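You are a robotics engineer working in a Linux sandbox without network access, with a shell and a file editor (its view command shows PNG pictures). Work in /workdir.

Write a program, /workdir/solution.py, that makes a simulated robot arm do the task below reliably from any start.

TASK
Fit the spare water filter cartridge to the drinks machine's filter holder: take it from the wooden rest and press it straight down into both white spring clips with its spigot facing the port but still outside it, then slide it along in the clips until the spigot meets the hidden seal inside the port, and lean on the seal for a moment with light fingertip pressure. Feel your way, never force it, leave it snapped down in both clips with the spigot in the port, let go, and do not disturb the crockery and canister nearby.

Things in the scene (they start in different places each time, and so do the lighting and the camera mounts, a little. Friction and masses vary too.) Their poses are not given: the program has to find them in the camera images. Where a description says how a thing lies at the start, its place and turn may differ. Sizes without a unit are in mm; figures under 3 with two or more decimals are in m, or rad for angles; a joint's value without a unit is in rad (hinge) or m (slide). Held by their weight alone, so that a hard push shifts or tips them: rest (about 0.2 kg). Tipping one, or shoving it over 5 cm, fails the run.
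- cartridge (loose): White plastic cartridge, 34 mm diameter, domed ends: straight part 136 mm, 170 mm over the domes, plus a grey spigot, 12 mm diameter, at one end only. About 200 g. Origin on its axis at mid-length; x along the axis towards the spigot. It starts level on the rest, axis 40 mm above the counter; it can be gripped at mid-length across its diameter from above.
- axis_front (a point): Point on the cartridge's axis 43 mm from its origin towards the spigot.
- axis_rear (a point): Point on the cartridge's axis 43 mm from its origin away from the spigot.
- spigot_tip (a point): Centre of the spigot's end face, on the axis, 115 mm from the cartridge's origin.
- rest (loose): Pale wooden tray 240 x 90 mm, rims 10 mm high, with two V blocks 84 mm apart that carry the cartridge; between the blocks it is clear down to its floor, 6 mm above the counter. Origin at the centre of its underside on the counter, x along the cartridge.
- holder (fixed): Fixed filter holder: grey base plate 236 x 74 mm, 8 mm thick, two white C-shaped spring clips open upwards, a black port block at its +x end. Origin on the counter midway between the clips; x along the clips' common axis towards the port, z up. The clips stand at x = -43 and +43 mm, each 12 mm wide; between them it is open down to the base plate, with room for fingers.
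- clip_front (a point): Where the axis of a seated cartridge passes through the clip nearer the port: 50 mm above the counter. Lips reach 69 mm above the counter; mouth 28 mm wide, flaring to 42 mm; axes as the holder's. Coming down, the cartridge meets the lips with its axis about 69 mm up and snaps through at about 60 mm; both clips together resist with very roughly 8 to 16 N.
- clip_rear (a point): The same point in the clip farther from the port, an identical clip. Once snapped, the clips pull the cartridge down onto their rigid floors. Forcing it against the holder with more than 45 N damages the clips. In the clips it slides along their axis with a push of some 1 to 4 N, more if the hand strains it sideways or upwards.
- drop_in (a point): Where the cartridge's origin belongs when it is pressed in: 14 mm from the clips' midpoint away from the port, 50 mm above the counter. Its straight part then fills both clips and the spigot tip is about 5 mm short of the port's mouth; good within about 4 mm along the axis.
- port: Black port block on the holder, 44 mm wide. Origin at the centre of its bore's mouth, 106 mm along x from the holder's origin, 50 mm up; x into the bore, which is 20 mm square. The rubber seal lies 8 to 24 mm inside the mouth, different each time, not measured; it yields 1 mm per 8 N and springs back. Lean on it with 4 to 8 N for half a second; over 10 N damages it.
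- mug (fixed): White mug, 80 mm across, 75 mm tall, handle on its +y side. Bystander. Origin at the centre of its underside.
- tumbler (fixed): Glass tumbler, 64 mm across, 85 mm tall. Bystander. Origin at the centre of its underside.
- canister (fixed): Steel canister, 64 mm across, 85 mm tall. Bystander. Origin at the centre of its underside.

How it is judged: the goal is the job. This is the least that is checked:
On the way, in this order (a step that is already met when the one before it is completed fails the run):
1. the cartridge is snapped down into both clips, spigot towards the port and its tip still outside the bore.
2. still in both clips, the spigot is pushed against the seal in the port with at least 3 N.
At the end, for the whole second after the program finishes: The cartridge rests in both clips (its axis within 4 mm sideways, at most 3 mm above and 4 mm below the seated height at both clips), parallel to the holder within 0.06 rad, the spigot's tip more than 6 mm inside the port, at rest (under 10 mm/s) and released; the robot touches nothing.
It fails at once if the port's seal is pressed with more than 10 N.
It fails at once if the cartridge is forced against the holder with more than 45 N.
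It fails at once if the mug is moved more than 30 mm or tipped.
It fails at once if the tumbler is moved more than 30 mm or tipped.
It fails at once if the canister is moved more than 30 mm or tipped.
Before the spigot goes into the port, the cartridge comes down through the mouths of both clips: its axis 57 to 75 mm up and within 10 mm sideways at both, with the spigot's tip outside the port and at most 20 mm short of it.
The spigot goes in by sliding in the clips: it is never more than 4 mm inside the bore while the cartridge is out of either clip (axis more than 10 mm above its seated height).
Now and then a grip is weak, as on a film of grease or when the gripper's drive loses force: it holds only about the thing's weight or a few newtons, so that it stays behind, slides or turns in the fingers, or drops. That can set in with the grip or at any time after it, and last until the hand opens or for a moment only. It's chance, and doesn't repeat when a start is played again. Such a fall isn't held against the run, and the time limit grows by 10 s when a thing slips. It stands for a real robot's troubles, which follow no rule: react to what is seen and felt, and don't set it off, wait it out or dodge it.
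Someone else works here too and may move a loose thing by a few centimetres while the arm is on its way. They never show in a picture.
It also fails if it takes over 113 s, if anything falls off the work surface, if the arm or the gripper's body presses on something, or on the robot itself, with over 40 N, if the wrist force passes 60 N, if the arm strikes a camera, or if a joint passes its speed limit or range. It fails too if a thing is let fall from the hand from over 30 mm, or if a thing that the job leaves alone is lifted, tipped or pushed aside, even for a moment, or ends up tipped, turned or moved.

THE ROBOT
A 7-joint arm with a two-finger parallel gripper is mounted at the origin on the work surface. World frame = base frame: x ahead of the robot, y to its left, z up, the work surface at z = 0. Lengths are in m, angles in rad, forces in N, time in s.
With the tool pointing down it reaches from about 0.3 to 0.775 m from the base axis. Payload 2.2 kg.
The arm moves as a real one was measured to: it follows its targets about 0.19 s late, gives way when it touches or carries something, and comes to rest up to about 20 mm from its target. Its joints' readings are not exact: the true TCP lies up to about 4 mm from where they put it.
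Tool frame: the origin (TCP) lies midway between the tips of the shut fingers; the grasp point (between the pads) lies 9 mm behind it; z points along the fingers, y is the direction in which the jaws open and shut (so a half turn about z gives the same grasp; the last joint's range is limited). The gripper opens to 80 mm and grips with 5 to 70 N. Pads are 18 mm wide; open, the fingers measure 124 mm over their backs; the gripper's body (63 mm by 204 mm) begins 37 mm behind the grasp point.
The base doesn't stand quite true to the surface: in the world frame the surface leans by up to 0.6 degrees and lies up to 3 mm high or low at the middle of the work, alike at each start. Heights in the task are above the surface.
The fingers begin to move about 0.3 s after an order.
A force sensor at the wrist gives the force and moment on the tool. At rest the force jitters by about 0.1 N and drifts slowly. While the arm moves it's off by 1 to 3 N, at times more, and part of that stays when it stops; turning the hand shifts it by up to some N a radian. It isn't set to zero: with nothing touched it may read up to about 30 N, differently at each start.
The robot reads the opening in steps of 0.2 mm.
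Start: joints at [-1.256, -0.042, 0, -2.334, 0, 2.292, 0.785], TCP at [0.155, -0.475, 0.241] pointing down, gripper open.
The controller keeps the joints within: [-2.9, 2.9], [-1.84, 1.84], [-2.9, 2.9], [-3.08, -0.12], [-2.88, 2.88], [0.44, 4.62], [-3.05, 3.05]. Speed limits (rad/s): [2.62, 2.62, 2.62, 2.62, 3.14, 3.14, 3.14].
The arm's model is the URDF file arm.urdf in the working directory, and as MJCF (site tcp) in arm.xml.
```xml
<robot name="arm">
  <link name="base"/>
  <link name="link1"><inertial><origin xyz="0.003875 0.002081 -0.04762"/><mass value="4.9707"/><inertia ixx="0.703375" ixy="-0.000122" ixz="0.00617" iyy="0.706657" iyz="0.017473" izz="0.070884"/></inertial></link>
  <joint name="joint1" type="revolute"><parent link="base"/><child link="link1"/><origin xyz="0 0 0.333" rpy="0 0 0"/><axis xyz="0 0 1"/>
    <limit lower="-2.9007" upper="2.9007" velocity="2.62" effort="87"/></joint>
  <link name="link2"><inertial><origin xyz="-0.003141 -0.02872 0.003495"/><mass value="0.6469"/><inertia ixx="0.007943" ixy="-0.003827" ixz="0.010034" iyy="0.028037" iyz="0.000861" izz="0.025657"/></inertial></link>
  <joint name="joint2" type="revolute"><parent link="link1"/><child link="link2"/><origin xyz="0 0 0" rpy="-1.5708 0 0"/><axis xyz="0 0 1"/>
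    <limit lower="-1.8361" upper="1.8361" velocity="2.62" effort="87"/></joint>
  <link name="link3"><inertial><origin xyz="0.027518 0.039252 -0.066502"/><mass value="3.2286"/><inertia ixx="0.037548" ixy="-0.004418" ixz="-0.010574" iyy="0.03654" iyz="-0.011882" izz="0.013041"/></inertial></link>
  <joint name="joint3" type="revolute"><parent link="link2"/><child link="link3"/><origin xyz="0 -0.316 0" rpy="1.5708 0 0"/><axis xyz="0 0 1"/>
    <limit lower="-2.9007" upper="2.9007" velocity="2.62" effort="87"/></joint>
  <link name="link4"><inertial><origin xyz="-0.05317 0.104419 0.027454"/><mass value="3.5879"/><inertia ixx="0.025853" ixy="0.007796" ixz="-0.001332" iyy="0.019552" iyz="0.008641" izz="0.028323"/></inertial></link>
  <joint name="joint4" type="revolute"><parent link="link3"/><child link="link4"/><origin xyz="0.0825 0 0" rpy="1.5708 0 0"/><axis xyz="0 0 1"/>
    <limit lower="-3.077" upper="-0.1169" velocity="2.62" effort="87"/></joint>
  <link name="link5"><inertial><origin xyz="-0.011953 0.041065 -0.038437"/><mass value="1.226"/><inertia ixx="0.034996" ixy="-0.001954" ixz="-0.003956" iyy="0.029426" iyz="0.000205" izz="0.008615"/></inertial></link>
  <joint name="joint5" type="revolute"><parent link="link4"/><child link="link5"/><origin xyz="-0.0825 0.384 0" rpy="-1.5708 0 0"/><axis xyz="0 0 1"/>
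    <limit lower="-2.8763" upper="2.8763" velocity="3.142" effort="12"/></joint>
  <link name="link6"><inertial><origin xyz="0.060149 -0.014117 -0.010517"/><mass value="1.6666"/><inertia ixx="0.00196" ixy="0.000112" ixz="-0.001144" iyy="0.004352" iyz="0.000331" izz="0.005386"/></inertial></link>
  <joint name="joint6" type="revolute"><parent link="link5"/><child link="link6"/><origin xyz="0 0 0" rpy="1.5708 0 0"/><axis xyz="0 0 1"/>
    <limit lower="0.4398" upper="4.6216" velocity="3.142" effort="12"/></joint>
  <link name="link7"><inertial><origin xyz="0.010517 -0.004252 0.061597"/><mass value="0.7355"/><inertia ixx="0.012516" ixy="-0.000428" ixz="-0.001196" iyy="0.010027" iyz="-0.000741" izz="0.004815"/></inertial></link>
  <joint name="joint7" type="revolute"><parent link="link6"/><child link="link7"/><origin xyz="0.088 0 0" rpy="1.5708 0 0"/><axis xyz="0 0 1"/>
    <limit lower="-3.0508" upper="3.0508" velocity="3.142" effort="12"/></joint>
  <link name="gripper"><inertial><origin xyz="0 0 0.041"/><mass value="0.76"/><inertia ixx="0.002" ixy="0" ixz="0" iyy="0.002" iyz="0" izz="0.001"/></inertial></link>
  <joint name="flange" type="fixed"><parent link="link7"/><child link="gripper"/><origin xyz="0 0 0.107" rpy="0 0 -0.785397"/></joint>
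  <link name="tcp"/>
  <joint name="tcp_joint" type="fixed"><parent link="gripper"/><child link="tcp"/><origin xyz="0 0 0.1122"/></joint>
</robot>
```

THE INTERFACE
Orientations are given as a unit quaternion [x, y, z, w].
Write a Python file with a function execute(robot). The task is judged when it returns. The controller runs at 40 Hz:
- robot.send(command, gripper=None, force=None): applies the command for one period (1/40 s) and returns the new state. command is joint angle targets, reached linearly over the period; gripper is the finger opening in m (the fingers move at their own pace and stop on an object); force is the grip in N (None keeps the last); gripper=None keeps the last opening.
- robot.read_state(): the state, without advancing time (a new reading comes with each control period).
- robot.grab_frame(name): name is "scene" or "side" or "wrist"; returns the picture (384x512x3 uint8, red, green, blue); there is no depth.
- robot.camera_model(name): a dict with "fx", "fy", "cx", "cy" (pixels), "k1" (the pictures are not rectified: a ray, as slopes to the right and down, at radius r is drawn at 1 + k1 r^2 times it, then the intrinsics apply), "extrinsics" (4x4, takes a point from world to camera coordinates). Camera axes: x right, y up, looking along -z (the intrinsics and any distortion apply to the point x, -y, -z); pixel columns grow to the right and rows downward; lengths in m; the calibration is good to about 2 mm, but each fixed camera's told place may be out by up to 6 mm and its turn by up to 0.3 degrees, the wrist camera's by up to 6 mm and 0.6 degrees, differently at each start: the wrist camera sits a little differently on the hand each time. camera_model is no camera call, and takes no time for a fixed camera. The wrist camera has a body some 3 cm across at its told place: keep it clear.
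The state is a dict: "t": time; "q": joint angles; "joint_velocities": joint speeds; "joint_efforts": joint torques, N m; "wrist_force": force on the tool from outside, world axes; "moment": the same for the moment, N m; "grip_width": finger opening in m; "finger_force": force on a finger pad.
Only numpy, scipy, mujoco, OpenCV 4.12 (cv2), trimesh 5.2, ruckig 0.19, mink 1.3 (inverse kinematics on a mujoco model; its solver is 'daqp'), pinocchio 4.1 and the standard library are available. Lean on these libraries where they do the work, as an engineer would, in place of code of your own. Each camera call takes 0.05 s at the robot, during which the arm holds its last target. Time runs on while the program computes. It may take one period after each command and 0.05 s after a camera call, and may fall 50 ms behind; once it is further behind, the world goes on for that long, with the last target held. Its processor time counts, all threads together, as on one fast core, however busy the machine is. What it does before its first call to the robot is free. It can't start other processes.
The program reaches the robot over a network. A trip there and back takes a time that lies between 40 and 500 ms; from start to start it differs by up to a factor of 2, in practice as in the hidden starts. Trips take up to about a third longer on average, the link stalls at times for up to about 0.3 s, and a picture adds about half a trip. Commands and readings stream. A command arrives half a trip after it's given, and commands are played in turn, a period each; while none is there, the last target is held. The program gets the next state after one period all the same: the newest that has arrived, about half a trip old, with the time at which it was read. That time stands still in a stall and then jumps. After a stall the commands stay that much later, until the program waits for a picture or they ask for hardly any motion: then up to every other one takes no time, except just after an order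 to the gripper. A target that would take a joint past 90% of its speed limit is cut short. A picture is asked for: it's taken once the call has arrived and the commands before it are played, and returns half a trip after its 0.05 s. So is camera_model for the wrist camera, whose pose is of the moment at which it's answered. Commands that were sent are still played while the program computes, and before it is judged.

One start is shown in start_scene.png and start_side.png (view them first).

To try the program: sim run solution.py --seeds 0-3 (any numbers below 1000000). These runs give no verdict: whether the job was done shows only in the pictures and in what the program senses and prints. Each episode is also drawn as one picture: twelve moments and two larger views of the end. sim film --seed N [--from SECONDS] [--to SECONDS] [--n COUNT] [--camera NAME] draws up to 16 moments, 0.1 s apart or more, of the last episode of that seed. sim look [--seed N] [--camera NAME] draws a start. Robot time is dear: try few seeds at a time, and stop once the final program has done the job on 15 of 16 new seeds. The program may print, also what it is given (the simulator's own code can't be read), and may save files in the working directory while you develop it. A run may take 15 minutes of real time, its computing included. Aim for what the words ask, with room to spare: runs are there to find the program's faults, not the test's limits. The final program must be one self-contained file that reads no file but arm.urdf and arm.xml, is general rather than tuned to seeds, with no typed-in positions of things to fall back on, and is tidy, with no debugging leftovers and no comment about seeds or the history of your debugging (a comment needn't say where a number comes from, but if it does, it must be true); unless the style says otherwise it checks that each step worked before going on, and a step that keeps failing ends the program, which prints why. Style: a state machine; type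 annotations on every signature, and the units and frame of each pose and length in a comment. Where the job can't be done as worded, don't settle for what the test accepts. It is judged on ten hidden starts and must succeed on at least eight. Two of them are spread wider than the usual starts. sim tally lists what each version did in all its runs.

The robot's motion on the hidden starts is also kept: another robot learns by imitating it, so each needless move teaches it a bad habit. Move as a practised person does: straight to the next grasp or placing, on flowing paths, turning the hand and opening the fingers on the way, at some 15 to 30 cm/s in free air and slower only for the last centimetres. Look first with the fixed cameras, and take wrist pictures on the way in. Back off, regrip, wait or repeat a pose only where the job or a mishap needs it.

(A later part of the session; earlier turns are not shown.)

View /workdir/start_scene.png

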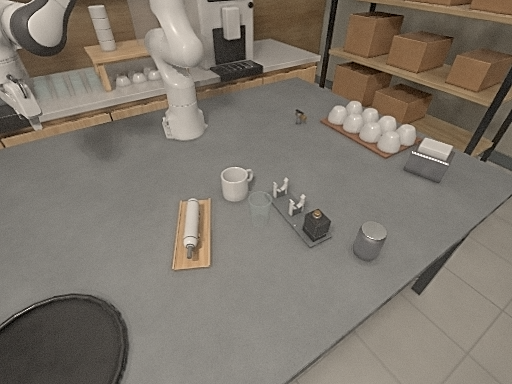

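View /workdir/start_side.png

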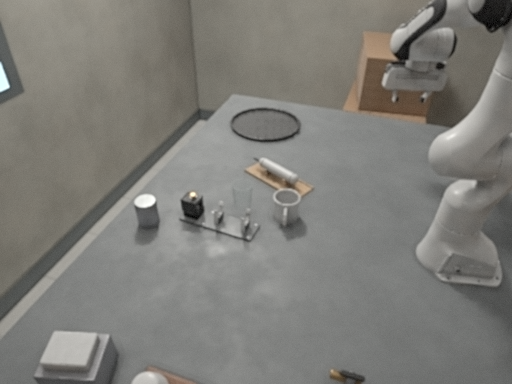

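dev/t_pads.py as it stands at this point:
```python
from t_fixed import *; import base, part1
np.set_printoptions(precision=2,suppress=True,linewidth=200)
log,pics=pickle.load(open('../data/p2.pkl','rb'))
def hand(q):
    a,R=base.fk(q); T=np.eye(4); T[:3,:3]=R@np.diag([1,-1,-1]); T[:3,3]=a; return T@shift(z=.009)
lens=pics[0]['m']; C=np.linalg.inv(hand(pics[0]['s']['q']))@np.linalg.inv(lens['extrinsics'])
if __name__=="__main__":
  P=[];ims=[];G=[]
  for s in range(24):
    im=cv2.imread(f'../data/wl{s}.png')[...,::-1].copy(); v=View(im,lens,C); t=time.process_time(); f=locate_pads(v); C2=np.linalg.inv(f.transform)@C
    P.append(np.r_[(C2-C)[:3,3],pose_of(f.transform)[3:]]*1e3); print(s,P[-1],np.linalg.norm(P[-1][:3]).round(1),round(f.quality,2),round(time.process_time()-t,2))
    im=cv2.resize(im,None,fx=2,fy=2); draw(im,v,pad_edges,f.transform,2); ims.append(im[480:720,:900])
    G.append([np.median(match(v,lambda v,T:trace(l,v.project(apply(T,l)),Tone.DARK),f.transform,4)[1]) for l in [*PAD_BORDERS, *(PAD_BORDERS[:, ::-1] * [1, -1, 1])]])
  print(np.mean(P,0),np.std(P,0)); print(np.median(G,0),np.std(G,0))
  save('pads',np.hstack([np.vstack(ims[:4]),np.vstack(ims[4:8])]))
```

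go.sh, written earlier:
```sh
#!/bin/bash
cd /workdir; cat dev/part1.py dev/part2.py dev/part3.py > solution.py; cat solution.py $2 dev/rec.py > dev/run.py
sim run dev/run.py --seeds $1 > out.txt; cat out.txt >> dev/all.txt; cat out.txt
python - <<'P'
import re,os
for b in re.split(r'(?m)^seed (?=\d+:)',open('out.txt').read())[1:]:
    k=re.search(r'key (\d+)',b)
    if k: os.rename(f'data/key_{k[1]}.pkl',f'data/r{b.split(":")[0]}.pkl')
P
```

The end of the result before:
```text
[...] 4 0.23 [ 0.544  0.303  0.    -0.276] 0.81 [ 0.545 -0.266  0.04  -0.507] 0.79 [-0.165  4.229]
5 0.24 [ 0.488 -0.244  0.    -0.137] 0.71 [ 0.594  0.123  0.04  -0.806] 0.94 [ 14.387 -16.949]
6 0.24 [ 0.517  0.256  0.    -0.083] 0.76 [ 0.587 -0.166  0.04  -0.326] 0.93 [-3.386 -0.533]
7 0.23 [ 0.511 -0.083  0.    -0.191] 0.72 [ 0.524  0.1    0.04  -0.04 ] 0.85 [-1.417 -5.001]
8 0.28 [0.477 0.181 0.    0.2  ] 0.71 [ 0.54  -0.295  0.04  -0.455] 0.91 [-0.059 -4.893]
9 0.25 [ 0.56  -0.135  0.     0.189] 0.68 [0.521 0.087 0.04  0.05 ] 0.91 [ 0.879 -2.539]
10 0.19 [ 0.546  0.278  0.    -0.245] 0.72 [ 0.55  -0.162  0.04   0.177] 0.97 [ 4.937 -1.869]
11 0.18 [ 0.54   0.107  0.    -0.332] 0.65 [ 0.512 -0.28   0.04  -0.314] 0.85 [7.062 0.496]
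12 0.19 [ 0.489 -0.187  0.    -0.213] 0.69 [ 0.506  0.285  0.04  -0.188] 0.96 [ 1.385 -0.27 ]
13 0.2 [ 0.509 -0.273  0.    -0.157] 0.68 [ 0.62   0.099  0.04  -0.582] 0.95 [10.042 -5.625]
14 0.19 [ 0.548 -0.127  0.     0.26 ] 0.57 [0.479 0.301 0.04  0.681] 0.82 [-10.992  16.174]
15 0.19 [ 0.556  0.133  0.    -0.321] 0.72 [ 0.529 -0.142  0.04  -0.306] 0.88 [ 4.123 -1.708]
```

```bash
cd /workdir/dev; export OMP_NUM_THREADS=1 OPENBLAS_NUM_THREADS=1; sed -i 's/0\.0409/0.0404/g; s/0\.0413/0.0409/g' part1.py; python t_pads.py | tail -2; ./go.sh 1-4
```

```text
[ 1.51 -2.18 -1.05 -0.45 -0.01 -1.4 ] [2.43 2.16 2.45 1.06 0.02 3.31]
[ 0.11  0.3   0.11  0.06  0.67  0.02  0.02  0.05 -0.04 -0.11] [0.55 0.63 0.62 0.18 0.7  0.24 0.25 0.28 0.14 0.3 ]
seed 1: ran (38.75 s, 0.41 s of it while the program computed)
  peaks (forces smoothed over 0.04 s; joint_speed as a share of its limit): {'wrist_N': 13.63, 'joint_speed': 0.26}
  printed:
          . survey_holder [477.2, -169.1, 0.0, 0.0, 0.0, 314.0] 0.66
          . survey_cartridge [489.5, 329.7, 40.0, 0.0, 0.0, 130.1] 0.92
      1.1 s  SURVEY: found the holder and the cartridge
          . locate_pads [-3.6, 6.1, 0.2, -0.2, -0.0, 1.8] 0.98
          . locate_cartridge [492.8, 326.0, 47.2, 0.0, -1.8, 126.7] 0.96 err [-1.0, 2.0, -0.3, 0.4, -0.8, 0.8]
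      6.1 s  APPROACH: the cartridge is under the hand
          . track_cartridge [1.4, 1.1, 0.3, 1.0, -7.0, 1.5] 0.94 err [-2.1, 0.6, -2.1, -1.0, 2.1, 1.5]
      9.1 s  GRIP: gripped
          . track_cartridge [-0.7, 0.0, -5.7, 0.0, -6.8, -2.7] 0.85 err [-0.9, -3.0, -1.8, 0.8, 1.7, -3.0]
          . locate_holder [476.3, -171.8, 1.5, 0.0, 0.0, 308.7] 0.69
     12.4 s  CARRY: the holder is in view
          . track_cartridge [-0.7, -0.1, -5.5, -0.0, -6.8, -1.4] 0.78 err [-2.2, -2.2, -3.8, 4.3, 2.4, -11.4]
          . track_holder [477.5, -170.9, 2.1, 0.0, 0.0, 308.7] 0.67
     14.9 s  LINE_UP: the cartridge has moved in the fingers
     16.0 s  SET_DOWN: the cartridge rests on the lips
          . track_cartridge [-0.4, -2.6, -7.4, 0.5, -5.8, -4.3] 0.81 err [-0.7, -0.5, -0.7, -0.4, 4.3, 1.0]
     18.9 s  GRIP: gripped
          . track_cartridge [-0.2, -0.2, -7.4, 0.0, -6.0, -1.1] 0.79 err [0.6, -0.3, -0.7, -3.2, -3.7, -0.1]
          . track_holder [476.6, -170.6, -2.0, 0.0, 0.0, 308.7] 0.65
     20.3 s  LINE_UP: over the clips
          . track_cartridge [-0.4, -0.3, -6.6, -0.0, -6.7, 0.3] 0.76 err [0.3, -0.2, 0.2, -0.5, -0.6, -0.2]
          . track_holder [477.9, -170.7, 2.3, 0.0, 0.0, 308.7] 0.5
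     23.9 s  PRESS: snapped in at 9 N, tip 11.1 mm short of the port
     31.4 s  SLIDE: slid with 1.0 N, then met something
          . track_cartridge [-0.4, -0.1, -6.1, 0.0, -7.4, -1.7] 0.75 err [-7.1, -3.4, 0.8, 5.0, 9.1, 0.7]
          . track_holder [479.4, -170.7, 6.4, 0.0, 0.0, 308.7] 0.36
     34.4 s  LEAN: pushed with 5.9 N, tip 19.4 mm in
          . track_holder [476.2, -171.8, 3.8, 0.0, 0.0, 308.7] 0.78
     37.3 s  LEAVE: fitted: in both clips, tip 20.8 mm in
    key 3203908
seed 2: ran (37.83 s, 0.64 s of it while the program computed)
  peaks (forces smoothed over 0.04 s; joint_speed as a share of its limit): {'wrist_N': 17.59, 'joint_speed': 0.22}
  printed:
          . survey_holder [602.6, 166.8, 0.0, 0.0, 0.0, -282.7] 0.73
          . survey_cartridge [497.2, -272.8, 40.0, 0.0, 0.0, -983.7] 0.93
      1.4 s  SURVEY: found the holder and the cartridge
          . locate_pads [-5.6, 1.4, -1.4, -1.5, -0.0, -5.8] 0.93
          . locate_cartridge [492.3, -285.6, 43.0, -0.0, -5.1, -987.7] 0.96 err [1.9, 2.4, -0.6, 0.2, -0.5, 1.4]
      4.5 s  APPROACH: the cartridge is under the hand
          . track_cartridge [0.7, 4.1, -1.1, 1.5, -8.8, 3.5] 0.9 err [-1.8, 0.4, -2.7, -1.5, 2.7, -0.9]
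      7.6 s  GRIP: gripped
          . track_cartridge [-2.4, -0.0, -5.7, 0.5, -23.8, 0.4] 0.9 err [-0.4, 2.4, 0.3, 0.2, -0.8, 1.1]
          . locate_holder [601.8, 159.5, 0.4, 0.0, 0.0, -294.8] 0.62
     10.9 s  CARRY: the holder is in view
          . track_cartridge [-2.4, -0.2, -5.5, 0.5, -23.5, 0.8] 0.85 err [-0.8, 0.5, -2.0, -4.5, -1.9, 9.4]
          . track_holder [603.0, 159.5, 5.1, 0.0, 0.0, -294.8] 0.8
     13.7 s  LINE_UP: the cartridge has moved in the fingers
     14.8 s  SET_DOWN: the cartridge rests on the lips
          . track_cartridge [-1.9, 2.0, -5.9, -4.9, 1.3, 18.5] 0.81 err [0.3, 0.1, -1.1, 3.2, -1.5, -1.3]
     18.0 s  GRIP: gripped
          . track_cartridge [-1.7, -0.3, -6.9, 0.0, 0.5, 12.2] 0.76 err [1.1, 0.5, 0.6, 3.3, -0.9, -3.8]
          . track_holder [602.4, 159.1, 3.0, 0.0, 0.0, -294.8] 0.72
     19.5 s  LINE_UP: over the clips
          . track_cartridge [-1.7, -0.4, -6.3, 0.0, -1.1, 13.5] 0.77 err [-1.1, 0.7, -4.5, -2.3, 2.7, 0.0]
          . track_holder [602.6, 159.2, 5.5, 0.0, 0.0, -294.8] 0.56
     23.1 s  PRESS: snapped in at 9 N, tip 10.9 mm short of the port
     30.3 s  SLIDE: slid with 0.6 N, then met something
          . track_cartridge [-1.8, -1.0, -5.5, 0.0, -2.3, 20.1] 0.78 err [-7.4, 2.8, -4.3, -8.1, 12.7, 1.0]
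          . track_holder [604.8, 160.8, 8.2, 0.0, 0.0, -294.8] 0.42
     33.3 s  LEAN: pushed with 5.6 N, tip 17.3 mm in
          . track_holder [602.3, 157.9, 5.5, 0.0, 0.0, -294.8] 0.84
     36.2 s  LEAVE: fitted: in both clips, tip 18.6 mm in
    key 2828771
seed 3: ran (34.5 s, 0.34 s of it while the program computed)
  peaks (forces smoothed over 0.04 s; joint_speed as a share of its limit): {'wrist_N': 13.73, 'joint_speed': 0.3}
  printed:
          . survey_holder [458.6, -153.0, 0.0, 0.0, 0.0, 36.6] 0.6
          . survey_cartridge [437.0, 232.8, 40.0, 0.0, 0.0, -363.3] 0.82
      1.7 s  SURVEY: found the holder and the cartridge
          . locate_pads [-0.5, 1.7, 1.6, -1.1, -0.0, -1.9] 0.87
          . locate_cartridge [437.2, 231.5, 46.4, -0.0, -3.2, -345.9] 0.96 err [-0.7, 2.4, -1.0, -0.9, 0.8, 0.0]
      6.4 s  APPROACH: the cartridge is under the hand
          . track_cartridge [-0.7, 2.9, 0.1, 2.6, -5.7, 2.9] 0.92 err [-1.0, -0.7, -2.4, -2.6, 2.5, -1.4]
      9.7 s  GRIP: gripped
          . track_cartridge [-2.1, 0.1, -1.4, 0.0, -6.4, -0.2] 0.91 err [-0.4, -1.8, -1.7, 0.2, 1.7, -1.9]
          . locate_holder [457.2, -162.7, 0.9, 0.0, 0.0, 55.6] 0.59
     13.0 s  CARRY: the holder is in view
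          . track_cartridge [-2.1, -0.2, -1.2, -0.0, -6.8, 3.1] 0.85 err [-2.0, -2.4, -4.0, 2.8, 3.4, -11.6]
          . track_holder [458.0, -161.8, 2.8, 0.0, 0.0, 55.6] 0.56
     15.7 s  LINE_UP: over the clips
          . track_cartridge [-2.3, -0.3, -0.6, -0.0, -8.4, 3.8] 0.8 err [0.2, -0.4, 0.3, -0.5, -0.9, -0.3]
          . track_holder [458.5, -160.1, 0.7, 0.0, 0.0, 55.6] 0.71
     20.1 s  PRESS: snapped in at 16 N, tip 8.5 mm short of the port
     26.6 s  SLIDE: slid with 0.7 N, then met something
          . track_cartridge [-2.3, -0.6, -0.5, -0.1, -10.7, 9.1] 0.88 err [-7.7, -1.4, 0.8, 3.2, 10.8, -2.4]
          . track_holder [455.2, -163.1, -3.4, 0.0, 0.0, 55.6] 0.44
     29.7 s  LEAN: pushed with 5.6 N, tip 21.1 mm in
          . track_holder [457.2, -162.2, 1.3, 0.0, 0.0, 55.6] 0.72
     32.9 s  LEAVE: fitted: in both clips, tip 17.3 mm in
    key 2900384
seed 4: ran (29.78 s, 0.4 s of it while the program computed)
  peaks (forces smoothed over 0.04 s; joint_speed as a share of its limit): {'wrist_N': 18.4, 'joint_speed': 0.21}
  printed:
          . survey_holder [543.7, 303.2, 0.0, 0.0, 0.0, -276.4] 0.81
          . survey_cartridge [544.7, -265.9, 40.0, 0.0, 0.0, -503.5] 0.8
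      1.0 s  SURVEY: found the holder and the cartridge
          . locate_pads [0.1, 2.0, -5.3, -0.1, -0.0, 1.0] 0.89
          . locate_cartridge [550.3, -271.5, 42.3, 0.0, 7.4, -495.0] 0.95 err [1.1, 1.5, -0.2, -0.0, -1.8, 0.4]
      4.2 s  APPROACH: the cartridge is under the hand
          . track_cartridge [1.1, 2.0, 0.2, 0.3, 4.5, 2.9] 0.84 err [-1.3, 0.0, -2.0, -0.3, 1.0, -1.0]
      7.2 s  GRIP: gripped
          . track_cartridge [-1.1, -0.3, -1.4, -0.0, 3.9, 1.7] 0.85 err [-1.2, 2.5, -0.5, -0.5, 0.5, 1.6]
          . locate_holder [552.3, 295.7, 2.3, 0.0, 0.0, -293.7] 0.62
     10.7 s  CARRY: the holder is in view
          . track_cartridge [-1.1, -0.2, -1.4, -0.0, 3.3, -0.1] 0.93 err [-2.4, 2.5, -2.6, -1.0, 2.4, 0.4]
          . track_holder [553.2, 295.8, 7.1, 0.0, 0.0, -293.7] 0.8
     13.1 s  LINE_UP: over the clips
          . track_cartridge [-1.2, -0.3, -0.9, -0.0, 1.7, 1.4] 0.84 err [-1.0, 0.7, -5.8, -1.4, 2.5, 1.6]
          . track_holder [553.1, 295.1, 7.2, 0.0, 0.0, -293.7] 0.65
     16.6 s  PRESS: snapped in at 8 N, tip 4.8 mm short of the port
     22.6 s  SLIDE: slid with 0.6 N, then met something
          . track_cartridge [-1.3, -0.5, -0.8, -0.0, 0.0, 3.2] 0.86 err [-7.1, 3.0, -5.7, -8.0, 9.4, 0.8]
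          . track_holder [552.7, 296.1, 5.4, 0.0, 0.0, -293.7] 0.52
     25.6 s  LEAN: pushed with 5.5 N, tip 21.6 mm in
          . track_holder [552.9, 294.5, 6.6, 0.0, 0.0, -293.7] 0.84
     28.3 s  LEAVE: fitted: in both clips, tip 20.6 mm in
    key 2963496
seed 1 drawn, picture: /workdir/pics/film_22_1.png
seed 2 drawn, picture: /workdir/pics/film_22_2.png
seed 3 drawn, picture: /workdir/pics/film_22_3.png
seed 4 drawn, picture: /workdir/pics/film_22_4.png
4 run
```

```bash
cd /workdir/dev; cat > lg.py <<'E'
import sys; from t_pads import *
def show(seed,t0,t1,st=3):
    log,pics,m=pickle.load(open(f'../data/r{seed}.pkl','rb')); L=[l for l in log if t0<=l['t']<=t1]; H=level(matrix(L[0]['goal'])); I=np.linalg.inv(H)
    np.set_printoptions(precision=1,suppress=True,linewidth=220); print('seed',seed,'pics',[p['s']['t'] for p in pics])
    for l in L[::st]: print(f"{l['t']:.2f}",'goal',pose_of(I@matrix(l['goal']))[:3]*1e3,'hand',pose_of(I@hand(l['q']))*1e3,'F',(l['wrist_force']-L[0]['wrist_force'])@H[:3,:3],'push',l['push'][:3]@H[:3,:3],'drag',l['drag'][[0,1,3,5,6]],round(l['grip_width']*1e3,1),round(l['finger_force'],1))
if __name__=="__main__": show(*[float(a) if '.' in a else int(a) for a in sys.argv[1:]])
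E
python lg.py 1 8.7 9.9 2; python lg.py 1 20.2 23.9 3; python lg.py 3 15.6 20. 4;python lg.py 2 3.3 7.9 5
```

```text
seed 1 pics [0.5917, 1.1417, 6.0833, 7.9583, 12.425, 14.7583, 18.025, 20.2, 23.925, 34.3833, 37.2583]
8.72 goal [0. 0. 0.] hand [-1.5  1.1 -1.7 -0.5  1.1  1.4] F [0. 0. 0.] push [0. 0. 0.] drag [-0.6  1.   1.   1.   1. ] 67.5 0.0
8.78 goal [0. 0. 0.] hand [-1.5  1.1 -1.8 -0.5  1.1  1.5] F [-0.1 -0.1 -0.1] push [0. 0. 0.] drag [-0.6  1.   1.   1.   1. ] 62.6 0.0
8.82 goal [0. 0. 0.] hand [-1.5  1.1 -1.7 -0.5  1.1  1.5] F [-0.1 -0.1  0.1] push [0. 0. 0.] drag [-0.6  1.   1.   1.   1. ] 57.6 0.0
8.88 goal [0. 0. 0.] hand [-1.6  1.1 -1.8 -0.5  1.2  1.5] F [-0.1 -0.1  0.1] push [0. 0. 0.] drag [-0.6  1.   1.   1.   1. ] 52.8 0.0
8.93 goal [0. 0. 0.] hand [-1.5  1.1 -1.7 -0.5  1.1  1.5] F [-0.1 -0.   0. ] push [0. 0. 0.] drag [-0.6  1.   1.   1.   1. ] 47.7 0.0
8.97 goal [0. 0. 0.] hand [-1.5  1.1 -1.7 -0.5  1.1  1.5] F [-0.1  0.  -0. ] push [0. 0. 0.] drag [-0.6  1.   1.   1.   1. ] 42.7 0.0
9.03 goal [0. 0. 0.] hand [-1.5  1.1 -1.7 -0.5  1.1  1.5] F [-0. -0. -0.] push [0. 0. 0.] drag [-0.6  1.   1.   1.   1. ] 37.7 0.0
9.07 goal [0. 0. 0.] hand [-1.5  1.1 -1.7 -0.4  1.   1.4] F [ 0.8 -2.6  0.8] push [0. 0. 0.] drag [-0.6  1.   1.   1.   1. ] 33.6 16.8
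9.12 goal [0. 0. 0.] hand [-1.5  1.1 -1.7 -0.5  0.9  1.3] F [-0.3  0.  -0.4] push [0. 0. 0.] drag [-0.6  1.   1.   1.   1. ] 33.1 60.0
9.17 goal [0.  0.  0.2] hand [-1.5  1.1 -1.7 -0.5  0.9  1.3] F [-0.4 -0.1 -0.3] push [0. 0. 0.] drag [-0.6  0.5  0.8  0.6  1. ] 33.1 60.0
9.24 goal [0. 0. 1.] hand [-1.4  1.1 -1.7 -0.4  0.9  1.4] F [-0.4  0.1 -0.3] push [0. 0. 0.] drag [-0.6  0.   0.3  0.1  1. ] 33.1 60.0
9.29 goal [ 0.  -0.   2.7] hand [-1.5  1.1 -1.7 -0.5  0.9  1.3] F [-0.4  0.2 -0.3] push [0. 0. 0.] drag [-0.6 -0.5 -0.2 -0.4  1. ] 33.1 60.0
9.32 goal [ 0.  -0.   5.7] hand [-1.5  1.1 -1.7 -0.4  0.9  1.3] F [-0.4  0.1 -0.3] push [0. 0. 0.] drag [-0.6 -1.  -0.7 -0.9  1. ] 33.1 60.0
9.38 goal [ 0.  -0.  10.4] hand [-1.5  1.1 -1.7 -0.4  0.9  1.3] F [-0.4 -0.1 -0.2] push [0. 0. 0.] drag [-0.6 -1.  -1.  -1.   1. ] 33.1 60.0
9.45 goal [ 0.   0.  16.8] hand [-1.5  1.1 -1.7 -0.4  0.9  1.3] F [-0.3  0.  -0.2] push [0. 0. 0.] drag [-0.6 -1.  -1.  -1.   1. ] 33.1 60.0
9.50 goal [ 0.   0.  24.9] hand [-1.5  1.1 -1.7 -0.5  0.9  1.4] F [-0.3  0.1 -0.3] push [0. 0. 0.] drag [-0.6 -1.  -1.  -1.   1. ] 33.1 60.0
9.54 goal [ 0.   0.  34.9] hand [-1.4  1.1 -1.7 -0.4  0.9  1.4] F [-0.8 -0.2 -0.6] push [0. 0. 0.] drag [-0.6 -1.  -1.  -1.   1. ] 33.1 60.0
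9.58 goal [ 0.   0.  46.3] hand [-1.4  1.1 -1.7 -0.4  0.8  1.4] F [-0.9 -0.2 -0.6] push [0. 0. 0.] drag [-0.6 -1.  -1.  -1.   1. ] 33.1 60.0
9.63 goal [ 0.  0. 59.] hand [-1.4  1.1 -1.7 -0.4  0.8  1.3] F [-0.6 -0.1 -0.8] push [0. 0. 0.] drag [-0.6 -1.  -1.  -1.   1. ] 33.1 60.0
9.69 goal [ 0.   0.  72.4] hand [-1.3  1.1 -1.5 -0.3  0.6  1.3] F [ 0.1 -0.1 -2.9] push [0. 0. 0.] drag [-0.6 -1.  -1.  -1.   0.9] 33.1 60.0
9.74 goal [ 0.   0.  86.3] hand [-1.1  1.2 -1.   0.1 -0.1  1.4] F [-0.1 -0.1 -3.1] push [0. 0. 0.] drag [-0.6 -1.  -0.5 -1.   0.9] 33.1 60.0
9.79 goal [  0.    0.  100.3] hand [-0.8  1.4  0.3  0.6 -1.3  1.4] F [-0.2 -0.4 -3.2] push [0. 0. 0.] drag [-0.6 -1.   0.  -1.   0.9] 33.1 60.0
9.83 goal [ -0.4  -2.5 113.7] hand [-0.4  1.6  2.2  0.9 -1.8  1.3] F [ 0.  -0.1 -3.8] push [0. 0. 0.] drag [-0.8 -1.   0.  -1.   0.7] 33.1 60.0
9.88 goal [ -2.3 -13.8 121.5] hand [ 0.1  1.8  5.8  1.  -2.   1.3] F [-0.  -0.2 -4. ] push [0. 0. 0.] drag [-1.  -1.  -0.5 -1.   0.2] 33.1 60.0
seed 1 pics [0.5917, 1.1417, 6.0833, 7.9583, 12.425, 14.7583, 18.025, 20.2, 23.925, 34.3833, 37.2583]
20.21 goal [-0.  0.  0.] hand [ 0.4 -0.5 -0.7 -3.1  2.1 -0.1] F [0. 0. 0.] push [0. 0. 0.] drag [-1. -1. -1. -1.  1.] 32.8 60.0
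20.26 goal [-0.  0.  0.] hand [ 0.4 -0.4 -0.7 -3.   2.2 -0.1] F [-0.  -0.1 -0.1] push [0. 0. 0.] drag [-1. -1. -1. -1.  1.] 32.8 60.0
20.33 goal [-0.   0.  -0.2] hand [ 0.3 -0.4 -0.8 -3.   2.3 -0.2] F [ 0.  -0.2 -0.2] push [0. 0. 0.] drag [-1.  -0.5 -1.  -0.6  0.9] 32.8 60.0
20.38 goal [-0.3  0.3 -1.5] hand [ 0.3 -0.4 -0.8 -3.   2.3 -0.1] F [ 0.2 -0.2  0.1] push [0. 0. 0.] drag [-1.   0.2 -1.   0.1  0.6] 32.8 60.0
20.50 goal [-0.7  0.6 -3.6] hand [ 0.3 -0.4 -0.8 -3.   2.3 -0.1] F [ 0.1 -0.2 -0.1] push [0. 0. 0.] drag [-0.9  1.  -1.   0.9  0.2] 32.8 60.0
20.57 goal [-1.   0.8 -5.8] hand [ 0.3 -0.4 -0.8 -3.   2.3 -0.1] F [ 0.  -0.2 -0.2] push [0. 0. 0.] drag [-0.9  1.  -0.8  1.  -0. ] 32.8 60.0
20.65 goal [-1.2  1.  -8. ] hand [ 0.3 -0.4 -0.8 -3.   2.3 -0.2] F [ 0.  -0.2 -0.2] push [0. 0. 0.] drag [-0.9  1.  -0.2  1.  -0.2] 32.8 60.0
20.70 goal [ -1.3   1.1 -10.3] hand [ 0.3 -0.4 -0.8 -3.   2.3 -0.1] F [ 0.1 -0.2 -0. ] push [0. 0. 0.] drag [-0.9  1.   0.5  1.  -0.2] 32.8 60.0
20.76 goal [ -1.3   1.2 -12.3] hand [ 0.2 -0.3 -0.8 -2.9  2.4 -0.1] F [ 0.1 -0.3  0. ] push [0. 0. 0.] drag [-0.9  1.   1.   1.  -0.1] 32.8 60.0
20.88 goal [ -1.3   1.2 -13.2] hand [-0.6  0.3 -1.6 -1.5  4.1 -0.2] F [-0.3 -0.6  0.1] push [0. 0. 0.] drag [-0.9  1.   1.   1.  -0.1] 32.8 60.0
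20.97 goal [ -1.3   1.2 -13.3] hand [-1.7  1.2 -3.2  0.5  6.7 -0.1] F [-0.1 -0.2  0.3] push [0. 0. 0.] drag [-0.9  1.   1.   1.  -0.1] 32.8 60.0
21.04 goal [ -1.3   1.2 -13.3] hand [-2.3  1.7 -5.1  2.   8.6 -0.1] F [-0.1 -0.2  0.5] push [ 0.   0.  -0.7] drag [-0.9  1.   1.   1.  -0.1] 32.8 60.0
21.11 goal [ -1.3   1.2 -13.3] hand [-2.8  2.  -7.3  3.2 10.2 -0.1] F [ 0.1 -0.1  0.3] push [ 0.   0.  -1.5] drag [-0.9  1.   1.   1.  -0.1] 32.8 60.0
21.18 goal [ -1.3   1.2 -13.3] hand [-3.1  2.1 -9.6  3.5 10.7 -0.3] F [-0.2 -1.7  1.9] push [ 0.   0.  -2.2] drag [-0.9  1.   1.   1.  -0.1] 32.8 60.0
21.23 goal [ -1.3   1.2 -13.3] hand [ -2.9   1.3 -10.4   2.6   9.5  -1.3] F [-0.2 -1.4  1.4] push [ 0.  0. -3.] drag [-0.9  1.   1.   1.  -0.1] 32.8 60.0
21.31 goal [ -1.3   1.2 -13.3] hand [ -2.9   0.7 -11.4   2.7   9.6  -2.4] F [-0.1 -0.9  1.7] push [ 0.   0.  -3.7] drag [-0.9  1.   1.   1.  -0.1] 32.8 60.0
21.43 goal [ -1.3   1.2 -13.3] hand [ -2.8   0.5 -12.    2.8   9.7  -2.6] F [-0.3 -0.5  2.6] push [ 0.   0.  -4.5] drag [-0.9  1.   1.   1.  -0.1] 32.8 60.0
21.48 goal [ -1.3   1.2 -13.3] hand [ -2.8   0.5 -12.1   2.8   9.8  -2.5] F [-0.4 -0.3  2.8] push [ 0.   0.  -5.2] drag [-0.9  1.   1.   1.  -0.1] 32.8 60.0
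21.56 goal [ -1.3   1.2 -13.3] hand [ -2.9   0.5 -12.1   2.8   9.8  -2.6] F [-0.1 -0.5  3.2] push [ 0.  0. -6.] drag [-0.9  1.   1.   1.  -0.1] 32.8 60.0
21.60 goal [ -1.3   1.2 -13.3] hand [ -2.9   0.5 -12.2   2.9   9.9  -2.5] F [-0.2 -0.5  3.4] push [ 0.   0.  -6.7] drag [-0.9  1.   1.   1.  -0.1] 32.8 60.0
21.68 goal [ -1.3   1.2 -13.3] hand [ -2.9   0.5 -12.4   2.9   9.8  -2.5] F [-0.1 -0.5  4. ] push [ 0.   0.  -7.5] drag [-0.9  1.   1.   1.  -0.1] 32.8 60.0
21.78 goal [ -1.3   1.2 -13.3] hand [ -2.9   0.5 -12.8   2.8   9.8  -2.5] F [-0.  -0.4  4.9] push [ 0.   0.  -8.2] drag [-0.9  1.   1.   1.  -0.1] 32.8 60.0
21.82 goal [ -1.3   1.2 -13.3] hand [ -2.9   0.5 -12.9   2.8   9.8  -2.5] F [ 0.1 -0.4  5.3] push [ 0.  0. -9.] drag [-0.9  1.   1.   1.  -0.1] 32.8 60.0
21.89 goal [ -1.3   1.2 -13.3] hand [ -2.9   0.5 -13.2   2.9   9.8  -2.6] F [-0.2 -0.4  5.6] push [ 0.   0.  -9.7] drag [-0.9  1.   1.   1.  -0.1] 32.8 60.0
22.01 goal [ -1.3   1.2 -13.3] hand [ -2.9   0.5 -13.6   3.   10.   -2.5] F [-0.  -0.3  6.3] push [  0.    0.  -10.5] drag [-0.9  1.   1.   1.  -0.1] 32.8 60.0
22.07 goal [ -1.3   1.2 -13.5] hand [ -2.9   0.5 -13.9   3.   10.   -2.6] F [ 0.1 -0.3  6.9] push [  0.    0.  -11.1] drag [-0.9  1.   1.   1.  -0. ] 32.8 60.0
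22.15 goal [ -1.3   1.2 -13.7] hand [ -2.9   0.5 -14.2   3.   10.1  -2.6] F [-0.  -0.3  7.3] push [  0.    0.  -11.8] drag [-0.9  1.   1.   1.  -0. ] 32.8 60.0
22.25 goal [ -1.3   1.2 -14. ] hand [ -2.9   0.6 -14.8   3.2  10.2  -2.5] F [ 0.2 -0.3  7.9] push [  0.    0.  -12.3] drag [-0.9  1.   1.   1.  -0. ] 32.8 60.0
22.32 goal [ -1.3   1.2 -14.3] hand [ -2.9   0.5 -15.2   3.2  10.4  -2.5] F [ 0.1 -0.5  8.2] push [  0.    0.  -12.8] drag [-0.9  1.   1.   1.   0. ] 32.8 60.0
22.38 goal [ -1.3   1.2 -14.7] hand [ -3.    0.6 -15.6   3.4  10.5  -2.6] F [-0.  -0.5  8.5] push [  0.    0.  -13.4] drag [-0.9  1.   1.   1.   0. ] 32.8 60.0
22.48 goal [ -1.3   1.2 -15.1] hand [ -3.    0.6 -16.4   3.6  10.8  -2.5] F [ 0.3 -0.4  8.7] push [  0.    0.  -13.8] drag [-0.9  1.   1.   1.   0.1] 32.8 60.0
22.55 goal [ -1.3   1.2 -15.7] hand [ -3.    0.6 -17.1   3.8  11.1  -2.5] F [ 0.2 -0.6  8.6] push [  0.    0.  -14.2] drag [-0.9  1.   1.   1.   0.1] 32.8 60.0
22.62 goal [ -1.3   1.2 -16.3] hand [ -3.1   0.7 -18.    4.1  11.4  -2.5] F [ 0.1 -0.8  8.4] push [  0.    0.  -14.5] drag [-1.   1.   1.   1.   0.2] 32.8 60.0
22.69 goal [ -1.3   1.2 -17.2] hand [ -3.1   0.7 -19.1   4.4  11.9  -2.5] F [ 0.4 -1.4  7.9] push [  0.    0.  -14.8] drag [-1.   1.   1.   1.   0.2] 32.8 60.0
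22.69 goal [ -1.3   1.2 -17.9] hand [ -3.1   0.7 -19.1   4.4  11.9  -2.5] F [ 0.4 -1.4  7.9] push [  0.    0.  -15.1] drag [-1.   1.   1.   1.   0.3] 32.8 60.0
22.75 goal [ -1.3   1.2 -18.5] hand [ -3.3   0.8 -20.3   4.9  12.5  -2.5] F [ 0.6 -1.8  6.6] push [  0.    0.  -15.4] drag [-1.   1.   1.   1.   0.3] 32.8 60.0
22.92 goal [ -1.3   1.2 -19.4] hand [ -4.6   1.2 -26.7   8.6  17.3  -3.4] F [ 1.1 -3.9  0.3] push [  0.    0.  -15.6] drag [-1.   1.   1.   1.   0.4] 32.8 60.0
22.98 goal [ -1.3   1.2 -22.7] hand [ -5.8   1.3 -30.4  11.3  20.7  -4.7] F [-0.6 -1.2  9.2] push [  0.    0.  -14.2] drag [-1.   1.   1.   1.   0.6] 32.8 60.0
23.05 goal [ -1.9   1.2 -24.7] hand [ -5.6   1.  -30.5  10.6  19.9  -5. ] F [-2.4 -0.4  8.5] push [  0.   0. -12.] drag [-0.6  1.   0.5  0.5  0.2] 32.8 60.0
23.15 goal [ -2.7   1.2 -26. ] hand [ -5.6   1.  -30.5  10.6  19.9  -5. ] F [-2.5 -0.4  9. ] push [ 0.   0.  -9.4] drag [-0.6  1.   0.   0.   0.2] 32.8 60.0
23.18 goal [ -3.6   1.2 -27.3] hand [ -5.6   1.  -30.5  10.6  19.9  -5. ] F [-2.4 -0.4  8.9] push [ 0.   0.  -6.9] drag [-0.6  1.   0.   0.   0.2] 32.8 60.0
23.25 goal [ -4.4   1.2 -28.5] hand [ -5.6   1.  -30.5  10.6  19.9  -5. ] F [-2.5 -0.4  9.4] push [ 0.   0.  -4.3] drag [-0.6  1.   0.   0.   0.2] 32.8 60.0
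23.36 goal [ -5.3   1.2 -29.8] hand [ -5.7   1.  -30.5  10.7  20.   -5. ] F [-2.6 -0.1 10.4] push [ 0.   0.  -1.7] drag [-0.6  1.   0.1  0.   0.2] 32.8 60.0
seed 3 pics [0.9583, 1.7, 6.3667, 8.45, 12.9917, 15.5917, 20.05, 29.675, 32.8833]
15.62 goal [0. 0. 0.] hand [ -2.2  -2.3  -4.    2.8   9.8 -11.6] F [0. 0. 0.] push [0. 0. 0.] drag [-1.  1.  1.  1.  1.] 33.1 60.0
15.72 goal [ 0.  0. -0.] hand [ -2.2  -2.3  -4.    2.8   9.7 -11.6] F [ 0.  -0.1 -0. ] push [0. 0. 0.] drag [-1.  1.  1.  1.  1.] 33.1 60.0
15.85 goal [ 0.6  0.6 -0.3] hand [ -2.2  -2.3  -4.    2.8   9.8 -11.6] F [-0.  0.  0.] push [0. 0. 0.] drag [-0.1  1.   1.   1.   1. ] 33.1 60.0
15.95 goal [ 2.1  2.3 -1.6] hand [ -2.2  -2.3  -4.    2.8   9.8 -11.6] F [-0.  0. -0.] push [0. 0. 0.] drag [0.9 1.  1.  1.  1. ] 33.1 60.0
16.02 goal [ 3.   3.3 -3.7] hand [ -2.2  -2.3  -4.    2.8   9.8 -11.6] F [-0.1 -0.1 -0. ] push [0. 0. 0.] drag [1. 1. 1. 1. 1.] 33.1 60.0
16.12 goal [ 3.1  3.4 -4.3] hand [ -2.2  -2.3  -4.    2.8   9.8 -11.6] F [ 0.1 -0.  -0. ] push [0. 0. 0.] drag [1. 1. 1. 1. 1.] 33.1 60.0
16.23 goal [ 3.1  3.4 -4.3] hand [ -2.2  -2.3  -4.    2.8   9.8 -11.6] F [ 0.1 -0.   0. ] push [ 0.   0.  -0.8] drag [1. 1. 1. 1. 1.] 33.1 60.0
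16.32 goal [ 3.1  3.4 -4.3] hand [ -2.2  -2.3  -4.    2.8   9.8 -11.6] F [-0.   0.1  0. ] push [ 0.   0.  -1.8] drag [1. 1. 1. 1. 1.] 33.1 60.0
16.40 goal [ 3.1  3.4 -4.3] hand [ -2.1  -2.2  -4.    2.7   9.8 -11.2] F [-0.2 -0.2  0. ] push [ 0.   0.  -2.8] drag [1. 1. 1. 1. 1.] 33.1 60.0
16.50 goal [ 3.1  3.4 -4.3] hand [-1.7 -1.3 -4.   2.4  9.8 -8.2] F [-0.4 -0.4 -0.1] push [ 0.   0.  -3.8] drag [1. 1. 1. 1. 1.] 33.1 60.0
16.52 goal [ 3.1  3.4 -4.3] hand [-1.4 -0.8 -4.   2.3  9.7 -6.9] F [-0.4 -0.5 -0.1] push [ 0.   0.  -4.8] drag [1. 1. 1. 1. 1.] 33.1 60.0
16.62 goal [ 3.1  3.4 -4.3] hand [ 0.   1.8 -4.   1.7  8.2 -0.7] F [-0.1  0.2  0.3] push [ 0.   0.  -5.8] drag [1. 1. 1. 1. 1.] 33.1 60.0
16.87 goal [ 3.1  3.4 -4.5] hand [ 1.1  4.6 -6.   1.3  7.5  5.4] F [-0.2 -0.7  0.6] push [ 0.   0.  -6.6] drag [1. 1. 1. 1. 1.] 33.1 60.0
16.93 goal [ 3.1  3.4 -5.3] hand [ 1.2  4.5 -6.3  1.1  6.9  5.4] F [-0.4 -0.9  1.6] push [ 0.   0.  -7.1] drag [1. 1. 1. 1. 1.] 33.1 60.0
17.02 goal [ 3.1  3.4 -5.8] hand [ 1.4  4.5 -6.5  0.9  6.4  5.3] F [-0.3 -1.4  2.2] push [ 0.   0.  -7.7] drag [1. 1. 1. 1. 1.] 33.1 60.0
17.06 goal [ 3.1  3.4 -6.2] hand [ 1.4  4.5 -6.6  0.8  6.2  5.4] F [-0.3 -1.4  2.4] push [ 0.   0.  -8.5] drag [1. 1. 1. 1. 1.] 33.1 60.0
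17.14 goal [ 3.1  3.4 -6.4] hand [ 1.5  4.4 -6.7  0.7  6.   5.3] F [-0.3 -1.5  2.6] push [ 0.   0.  -9.4] drag [1. 1. 1. 1. 1.] 33.1 60.0
17.24 goal [ 3.1  3.4 -6.6] hand [ 1.6  4.2 -7.2  0.5  5.8  5. ] F [-0.1 -2.   3.1] push [  0.    0.  -10.2] drag [1. 1. 1. 1. 1.] 33.1 60.0
17.39 goal [ 3.1  3.4 -7.1] hand [ 1.7  3.5 -8.2  0.2  5.8  3.9] F [-0.  -2.5  3.5] push [  0.    0.  -10.9] drag [0.9 1.  1.  1.  1. ] 33.1 60.0
17.57 goal [ 3.1  3.4 -8.1] hand [  1.6   2.4 -10.2  -0.3   6.2   2.1] F [ 0.1 -3.   3.5] push [  0.    0.  -11.2] drag [0.9 1.  1.  1.  1. ] 33.1 60.0
17.66 goal [ 3.1  3.4 -9.4] hand [  1.5   1.9 -11.4  -0.4   6.8   1.3] F [ 0.1 -3.   4.5] push [  0.    0.  -11.4] drag [0.9 1.  1.  1.  1. ] 33.1 60.0
17.76 goal [  3.1   3.4 -10.5] hand [  1.5   1.9 -12.   -0.2   7.2   1.2] F [-0.1 -2.3  5.7] push [  0.    0.  -11.6] drag [0.9 1.  1.  1.  1. ] 33.1 60.0
17.87 goal [  3.1   3.4 -11.2] hand [  1.5   1.9 -12.1  -0.2   7.2   1.2] F [-0.2 -2.3  5.9] push [  0.    0.  -12.2] drag [0.9 1.  1.  1.  1. ] 33.1 60.0
17.97 goal [  3.1   3.4 -11.7] hand [  1.5   1.9 -12.4  -0.3   7.1   1.2] F [ 0.1 -2.4  6.4] push [  0.    0.  -12.9] drag [0.8 1.  1.  1.  1. ] 33.1 60.0
18.07 goal [  3.1   3.4 -12.1] hand [  1.5   1.9 -12.9  -0.4   6.9   1.2] F [-0.1 -2.4  7.2] push [  0.    0.  -13.6] drag [0.8 1.  1.  1.  1. ] 33.1 60.0
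18.17 goal [  3.1   3.4 -12.6] hand [  1.5   1.9 -13.5  -0.5   6.7   1.2] F [ 0.1 -2.4  7.7] push [  0.    0.  -14.2] drag [0.8 1.  1.  1.  1. ] 33.1 60.0
18.27 goal [  3.1   3.4 -13.2] hand [  1.6   1.9 -14.1  -0.7   6.2   1.2] F [ 0.1 -1.9  8.1] push [  0.    0.  -14.9] drag [0.8 1.  1.  1.  1. ] 33.1 60.0
18.36 goal [  3.1   3.4 -13.8] hand [  1.6   1.8 -14.9  -0.9   5.8   1.2] F [ 0.1 -1.6  8.5] push [  0.    0.  -15.5] drag [0.8 1.  1.  1.  1. ] 33.1 60.0
18.40 goal [  3.1   3.4 -14.3] hand [  1.6   1.8 -15.2  -0.9   5.6   1.2] F [-0.  -1.8  8.4] push [  0.    0.  -16.1] drag [0.8 1.  1.  1.  1. ] 33.1 60.0
18.50 goal [  3.1   3.4 -15. ] hand [  1.6   1.8 -16.3  -1.    5.6   1.2] F [ 0.5 -1.8  8.2] push [  0.    0.  -16.7] drag [0.8 1.  1.  1.  1. ] 33.1 60.0
18.64 goal [  3.1   3.4 -16. ] hand [  1.4   1.9 -18.4  -0.5   6.7   1.3] F [ 0.7 -2.1  6.8] push [  0.   0. -17.] drag [0.7 1.  1.  1.  1. ] 33.1 60.0
18.76 goal [  3.1   3.4 -17.7] hand [  0.7   2.2 -21.7   0.6   9.6   1.3] F [ 0.9 -3.6  3.1] push [  0.    0.  -16.9] drag [0.7 1.  1.  1.  1. ] 33.1 60.0
18.86 goal [  3.1   3.4 -20.5] hand [ -0.9   2.3 -26.6   2.8  15.6   0.5] F [ 0.6 -3.9 -0.3] push [  0.    0.  -16.1] drag [0.6 1.  1.  1.  1. ] 33.1 60.0
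18.97 goal [  2.4   3.2 -23.3] hand [ -1.8   2.4 -29.3   3.6  18.3   0.4] F [-3.3 -2.  10.5] push [  0.    0.  -13.4] drag [0.1 1.  0.5 0.5 0.5] 33.1 60.0
19.07 goal [  1.2   3.  -25.1] hand [ -1.8   2.4 -29.3   3.5  18.3   0.4] F [-3.3 -2.1 10.6] push [ 0.   0.  -9.5] drag [-0.6  1.   0.1 -0.3  0.2] 33.1 60.0
19.15 goal [ -0.1   2.8 -26.8] hand [ -1.8   2.4 -29.3   3.6  18.3   0.5] F [-3.4 -2.1 10.6] push [ 0.   0.  -5.7] drag [-0.6  1.   0.1 -0.3  0.2] 33.1 60.0
19.25 goal [ -1.3   2.6 -28.6] hand [ -1.8   2.4 -29.3   3.6  18.3   0.5] F [-3.3 -2.1 10.7] push [ 0.   0.  -1.9] drag [-0.6  1.   0.1 -0.3  0.2] 33.1 60.0
seed 2 pics [0.825, 1.375, 4.4583, 6.4167, 10.875, 13.675, 17.075, 19.3167, 23.1417, 33.3167, 36.2417]
3.35 goal [0. 0. 0.] hand [ -14.7 -132.7   28.7   -0.5    1.6  -90.6] F [0. 0. 0.] push [0. 0. 0.] drag [ 1.  1.  1. -1.  1.] 80.1 0.0
3.46 goal [ 0.7  8.5 -1.8] hand [ -13.1 -103.7   23.2   -0.3    0.7  -70.5] F [-1.3 -0.  -0.4] push [0. 0. 0.] drag [ 1.  1.  1. -1.  1.] 80.1 0.0
3.60 goal [ 0.8 10.2 -2.1] hand [-11.  -66.   15.8  -0.3   0.7 -44.4] F [-1.1 -0.2 -0.4] push [0. 0. 0.] drag [ 1.  1.  1. -1.  1.] 80.1 0.0
3.73 goal [ 0.8 10.2 -2.1] hand [ -8.7 -34.3   9.7   0.2  -0.3 -22.8] F [-0.7 -0.2 -0.2] push [0. 0. 0.] drag [ 1.  1.  1. -1.  1.] 80.1 0.0
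3.86 goal [ 0.8 10.2 -2.1] hand [-6.1 -7.2  3.7  1.1 -2.2 -4.6] F [-0.8  0.7  0.2] push [0. 0. 0.] drag [ 1.  1.  1. -1.  1.] 80.1 0.0
4.54 goal [ 0.8 10.2 -2.1] hand [-0.2 13.2 -2.7  0.2 -0.5  8.4] F [-0.8  0.1 -0.6] push [0. 0. 0.] drag [ 1.  1.  1. -1.  1.] 80.1 0.0
4.67 goal [ 0.7  9.9 -3.8] hand [-0.2 13.2 -2.7  0.2 -0.5  8.4] F [-0.9  0.2 -0.5] push [0. 0. 0.] drag [ 0.2  1.  -0.   0.2  0.4] 80.1 0.0
4.73 goal [  0.4   8.  -12.2] hand [-0.2 13.2 -2.7  0.2 -0.4  8.4] F [-1.   0.2 -0.4] push [0. 0. 0.] drag [-1.   1.  -1.   1.  -0.9] 80.1 0.0
4.92 goal [ -0.2   4.4 -29.7] hand [-0.2 13.2 -2.7  0.2 -0.4  8.4] F [-1.   0.2 -0.5] push [0. 0. 0.] drag [-1.  1. -1.  1. -1.] 80.1 0.0
4.99 goal [ -0.9   0.7 -51.5] hand [-0.2 13.2 -2.7  0.2 -0.5  8.4] F [-1.   0.1 -0.5] push [0. 0. 0.] drag [-1.  1. -1.  1. -1.] 80.1 0.0
5.11 goal [ -1.2  -1.  -73.9] hand [-0.2 13.2 -2.7  0.2 -0.4  8.4] F [-0.9  0.2 -0.6] push [0. 0. 0.] drag [-1.   1.  -0.5  1.  -1. ] 80.1 0.0
5.26 goal [ -1.2  -1.  -95.8] hand [-0.2 13.  -2.9 -0.  -0.1  8.2] F [-0.8  0.5 -0.1] push [0. 0. 0.] drag [-1.   1.   0.8  1.  -1. ] 80.1 0.0
5.39 goal [  -1.2   -1.  -112.6] hand [-0.3 10.7 -7.2  1.3 -2.7  6.5] F [-1.5  0.5  0.1] push [0. 0. 0.] drag [-1.  1.  1.  1. -1.] 80.1 0.0
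5.54 goal [  -1.2   -1.  -119.9] hand [ -1.3   5.  -23.3   2.2  -4.6   4.8] F [-1.3 -0.6  0.6] push [0. 0. 0.] drag [-1.  1.  1.  1. -1.] 80.1 0.0
5.66 goal [  -1.2   -1.  -121.1] hand [ -2.6   0.5 -43.    1.9  -4.    3.4] F [-1.  -0.4 -0.8] push [0. 0. 0.] drag [-1.  1.  1.  1. -1.] 80.1 0.0
5.76 goal [  -1.2   -1.  -121.1] hand [ -3.4  -2.  -61.8   0.9  -2.    2.6] F [0.2 0.2 0. ] push [0. 0. 0.] drag [-1.  1.  1.  1. -1.] 80.1 0.0
6.43 goal [  -1.2   -1.  -121.1] hand [  -2.3   -2.1 -123.7   -1.3    2.3    2.2] F [-0.8  0.2 -0.7] push [0. 0. 0.] drag [-1.  1.  1.  1. -1.] 80.1 0.0
6.58 goal [  -1.2   -1.  -121.1] hand [  -1.6   -1.8 -123.2   -0.7    1.     2.1] F [-0.9  0.  -0.8] push [0. 0. 0.] drag [-1.  1.  1.  1. -1.] 80.1 0.0
6.70 goal [  -1.2   -1.  -121.1] hand [  -1.6   -1.8 -123.2   -0.7    1.     2.2] F [-0.9 -0.1 -0.7] push [0. 0. 0.] drag [-1.  1.  1.  1. -1.] 80.1 0.0
6.78 goal [  -1.2   -1.  -121.1] hand [  -1.6   -1.8 -123.2   -0.6    1.     2.2] F [-0.9 -0.1 -0.8] push [0. 0. 0.] drag [-1.  1.  1.  1. -1.] 80.1 0.0
6.84 goal [  -1.2   -1.  -121.1] hand [  -1.6   -1.8 -123.2   -0.6    0.9    2.2] F [-1.1 -0.  -0.7] push [0. 0. 0.] drag [-1.  1.  1.  1. -1.] 80.1 0.0
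6.97 goal [  -1.2   -1.  -121.1] hand [  -1.6   -1.8 -123.2   -0.6    1.     2.2] F [-1.  -0.1 -0.7] push [0. 0. 0.] drag [-1.  1.  1.  1. -1.] 80.1 0.0
7.18 goal [  -1.2   -1.  -121.1] hand [  -1.6   -1.8 -123.2   -0.6    1.     2.2] F [-1.1 -0.1 -0.6] push [0. 0. 0.] drag [-1.  1.  1.  1. -1.] 70.0 0.0
7.30 goal [  -1.2   -1.  -121.1] hand [  -1.6   -1.8 -123.2   -0.6    1.     2.2] F [-1.  -0.  -0.7] push [0. 0. 0.] drag [-1.  1.  1.  1. -1.] 58.6 0.0
7.45 goal [  -1.2   -1.  -121.1] hand [  -1.6   -1.8 -123.2   -0.6    1.     2.2] F [-1.1 -0.1 -0.7] push [0. 0. 0.] drag [-1.  1.  1.  1. -1.] 43.5 0.0
7.58 goal [  -1.2   -1.  -121.1] hand [  -1.4   -1.7 -123.1   -0.4    0.6    2.2] F [-1.1  0.5 -0.8] push [0. 0. 0.] drag [-1.  1.  1.  1. -1.] 33.1 60.0
7.71 goal [  -1.2   -1.  -120.1] hand [  -1.4   -1.8 -123.1   -0.4    0.6    2.1] F [-1.2  0.  -1.1] push [0. 0. 0.] drag [-1.   0.   0.3  0.1 -1. ] 33.1 60.0
7.83 goal [  -1.2   -1.  -113.3] hand [  -1.4   -1.8 -123.1   -0.4    0.6    2.1] F [-1.   0.1 -1.1] push [0. 0. 0.] drag [-1. -1. -1. -1. -1.] 33.1 60.0
```

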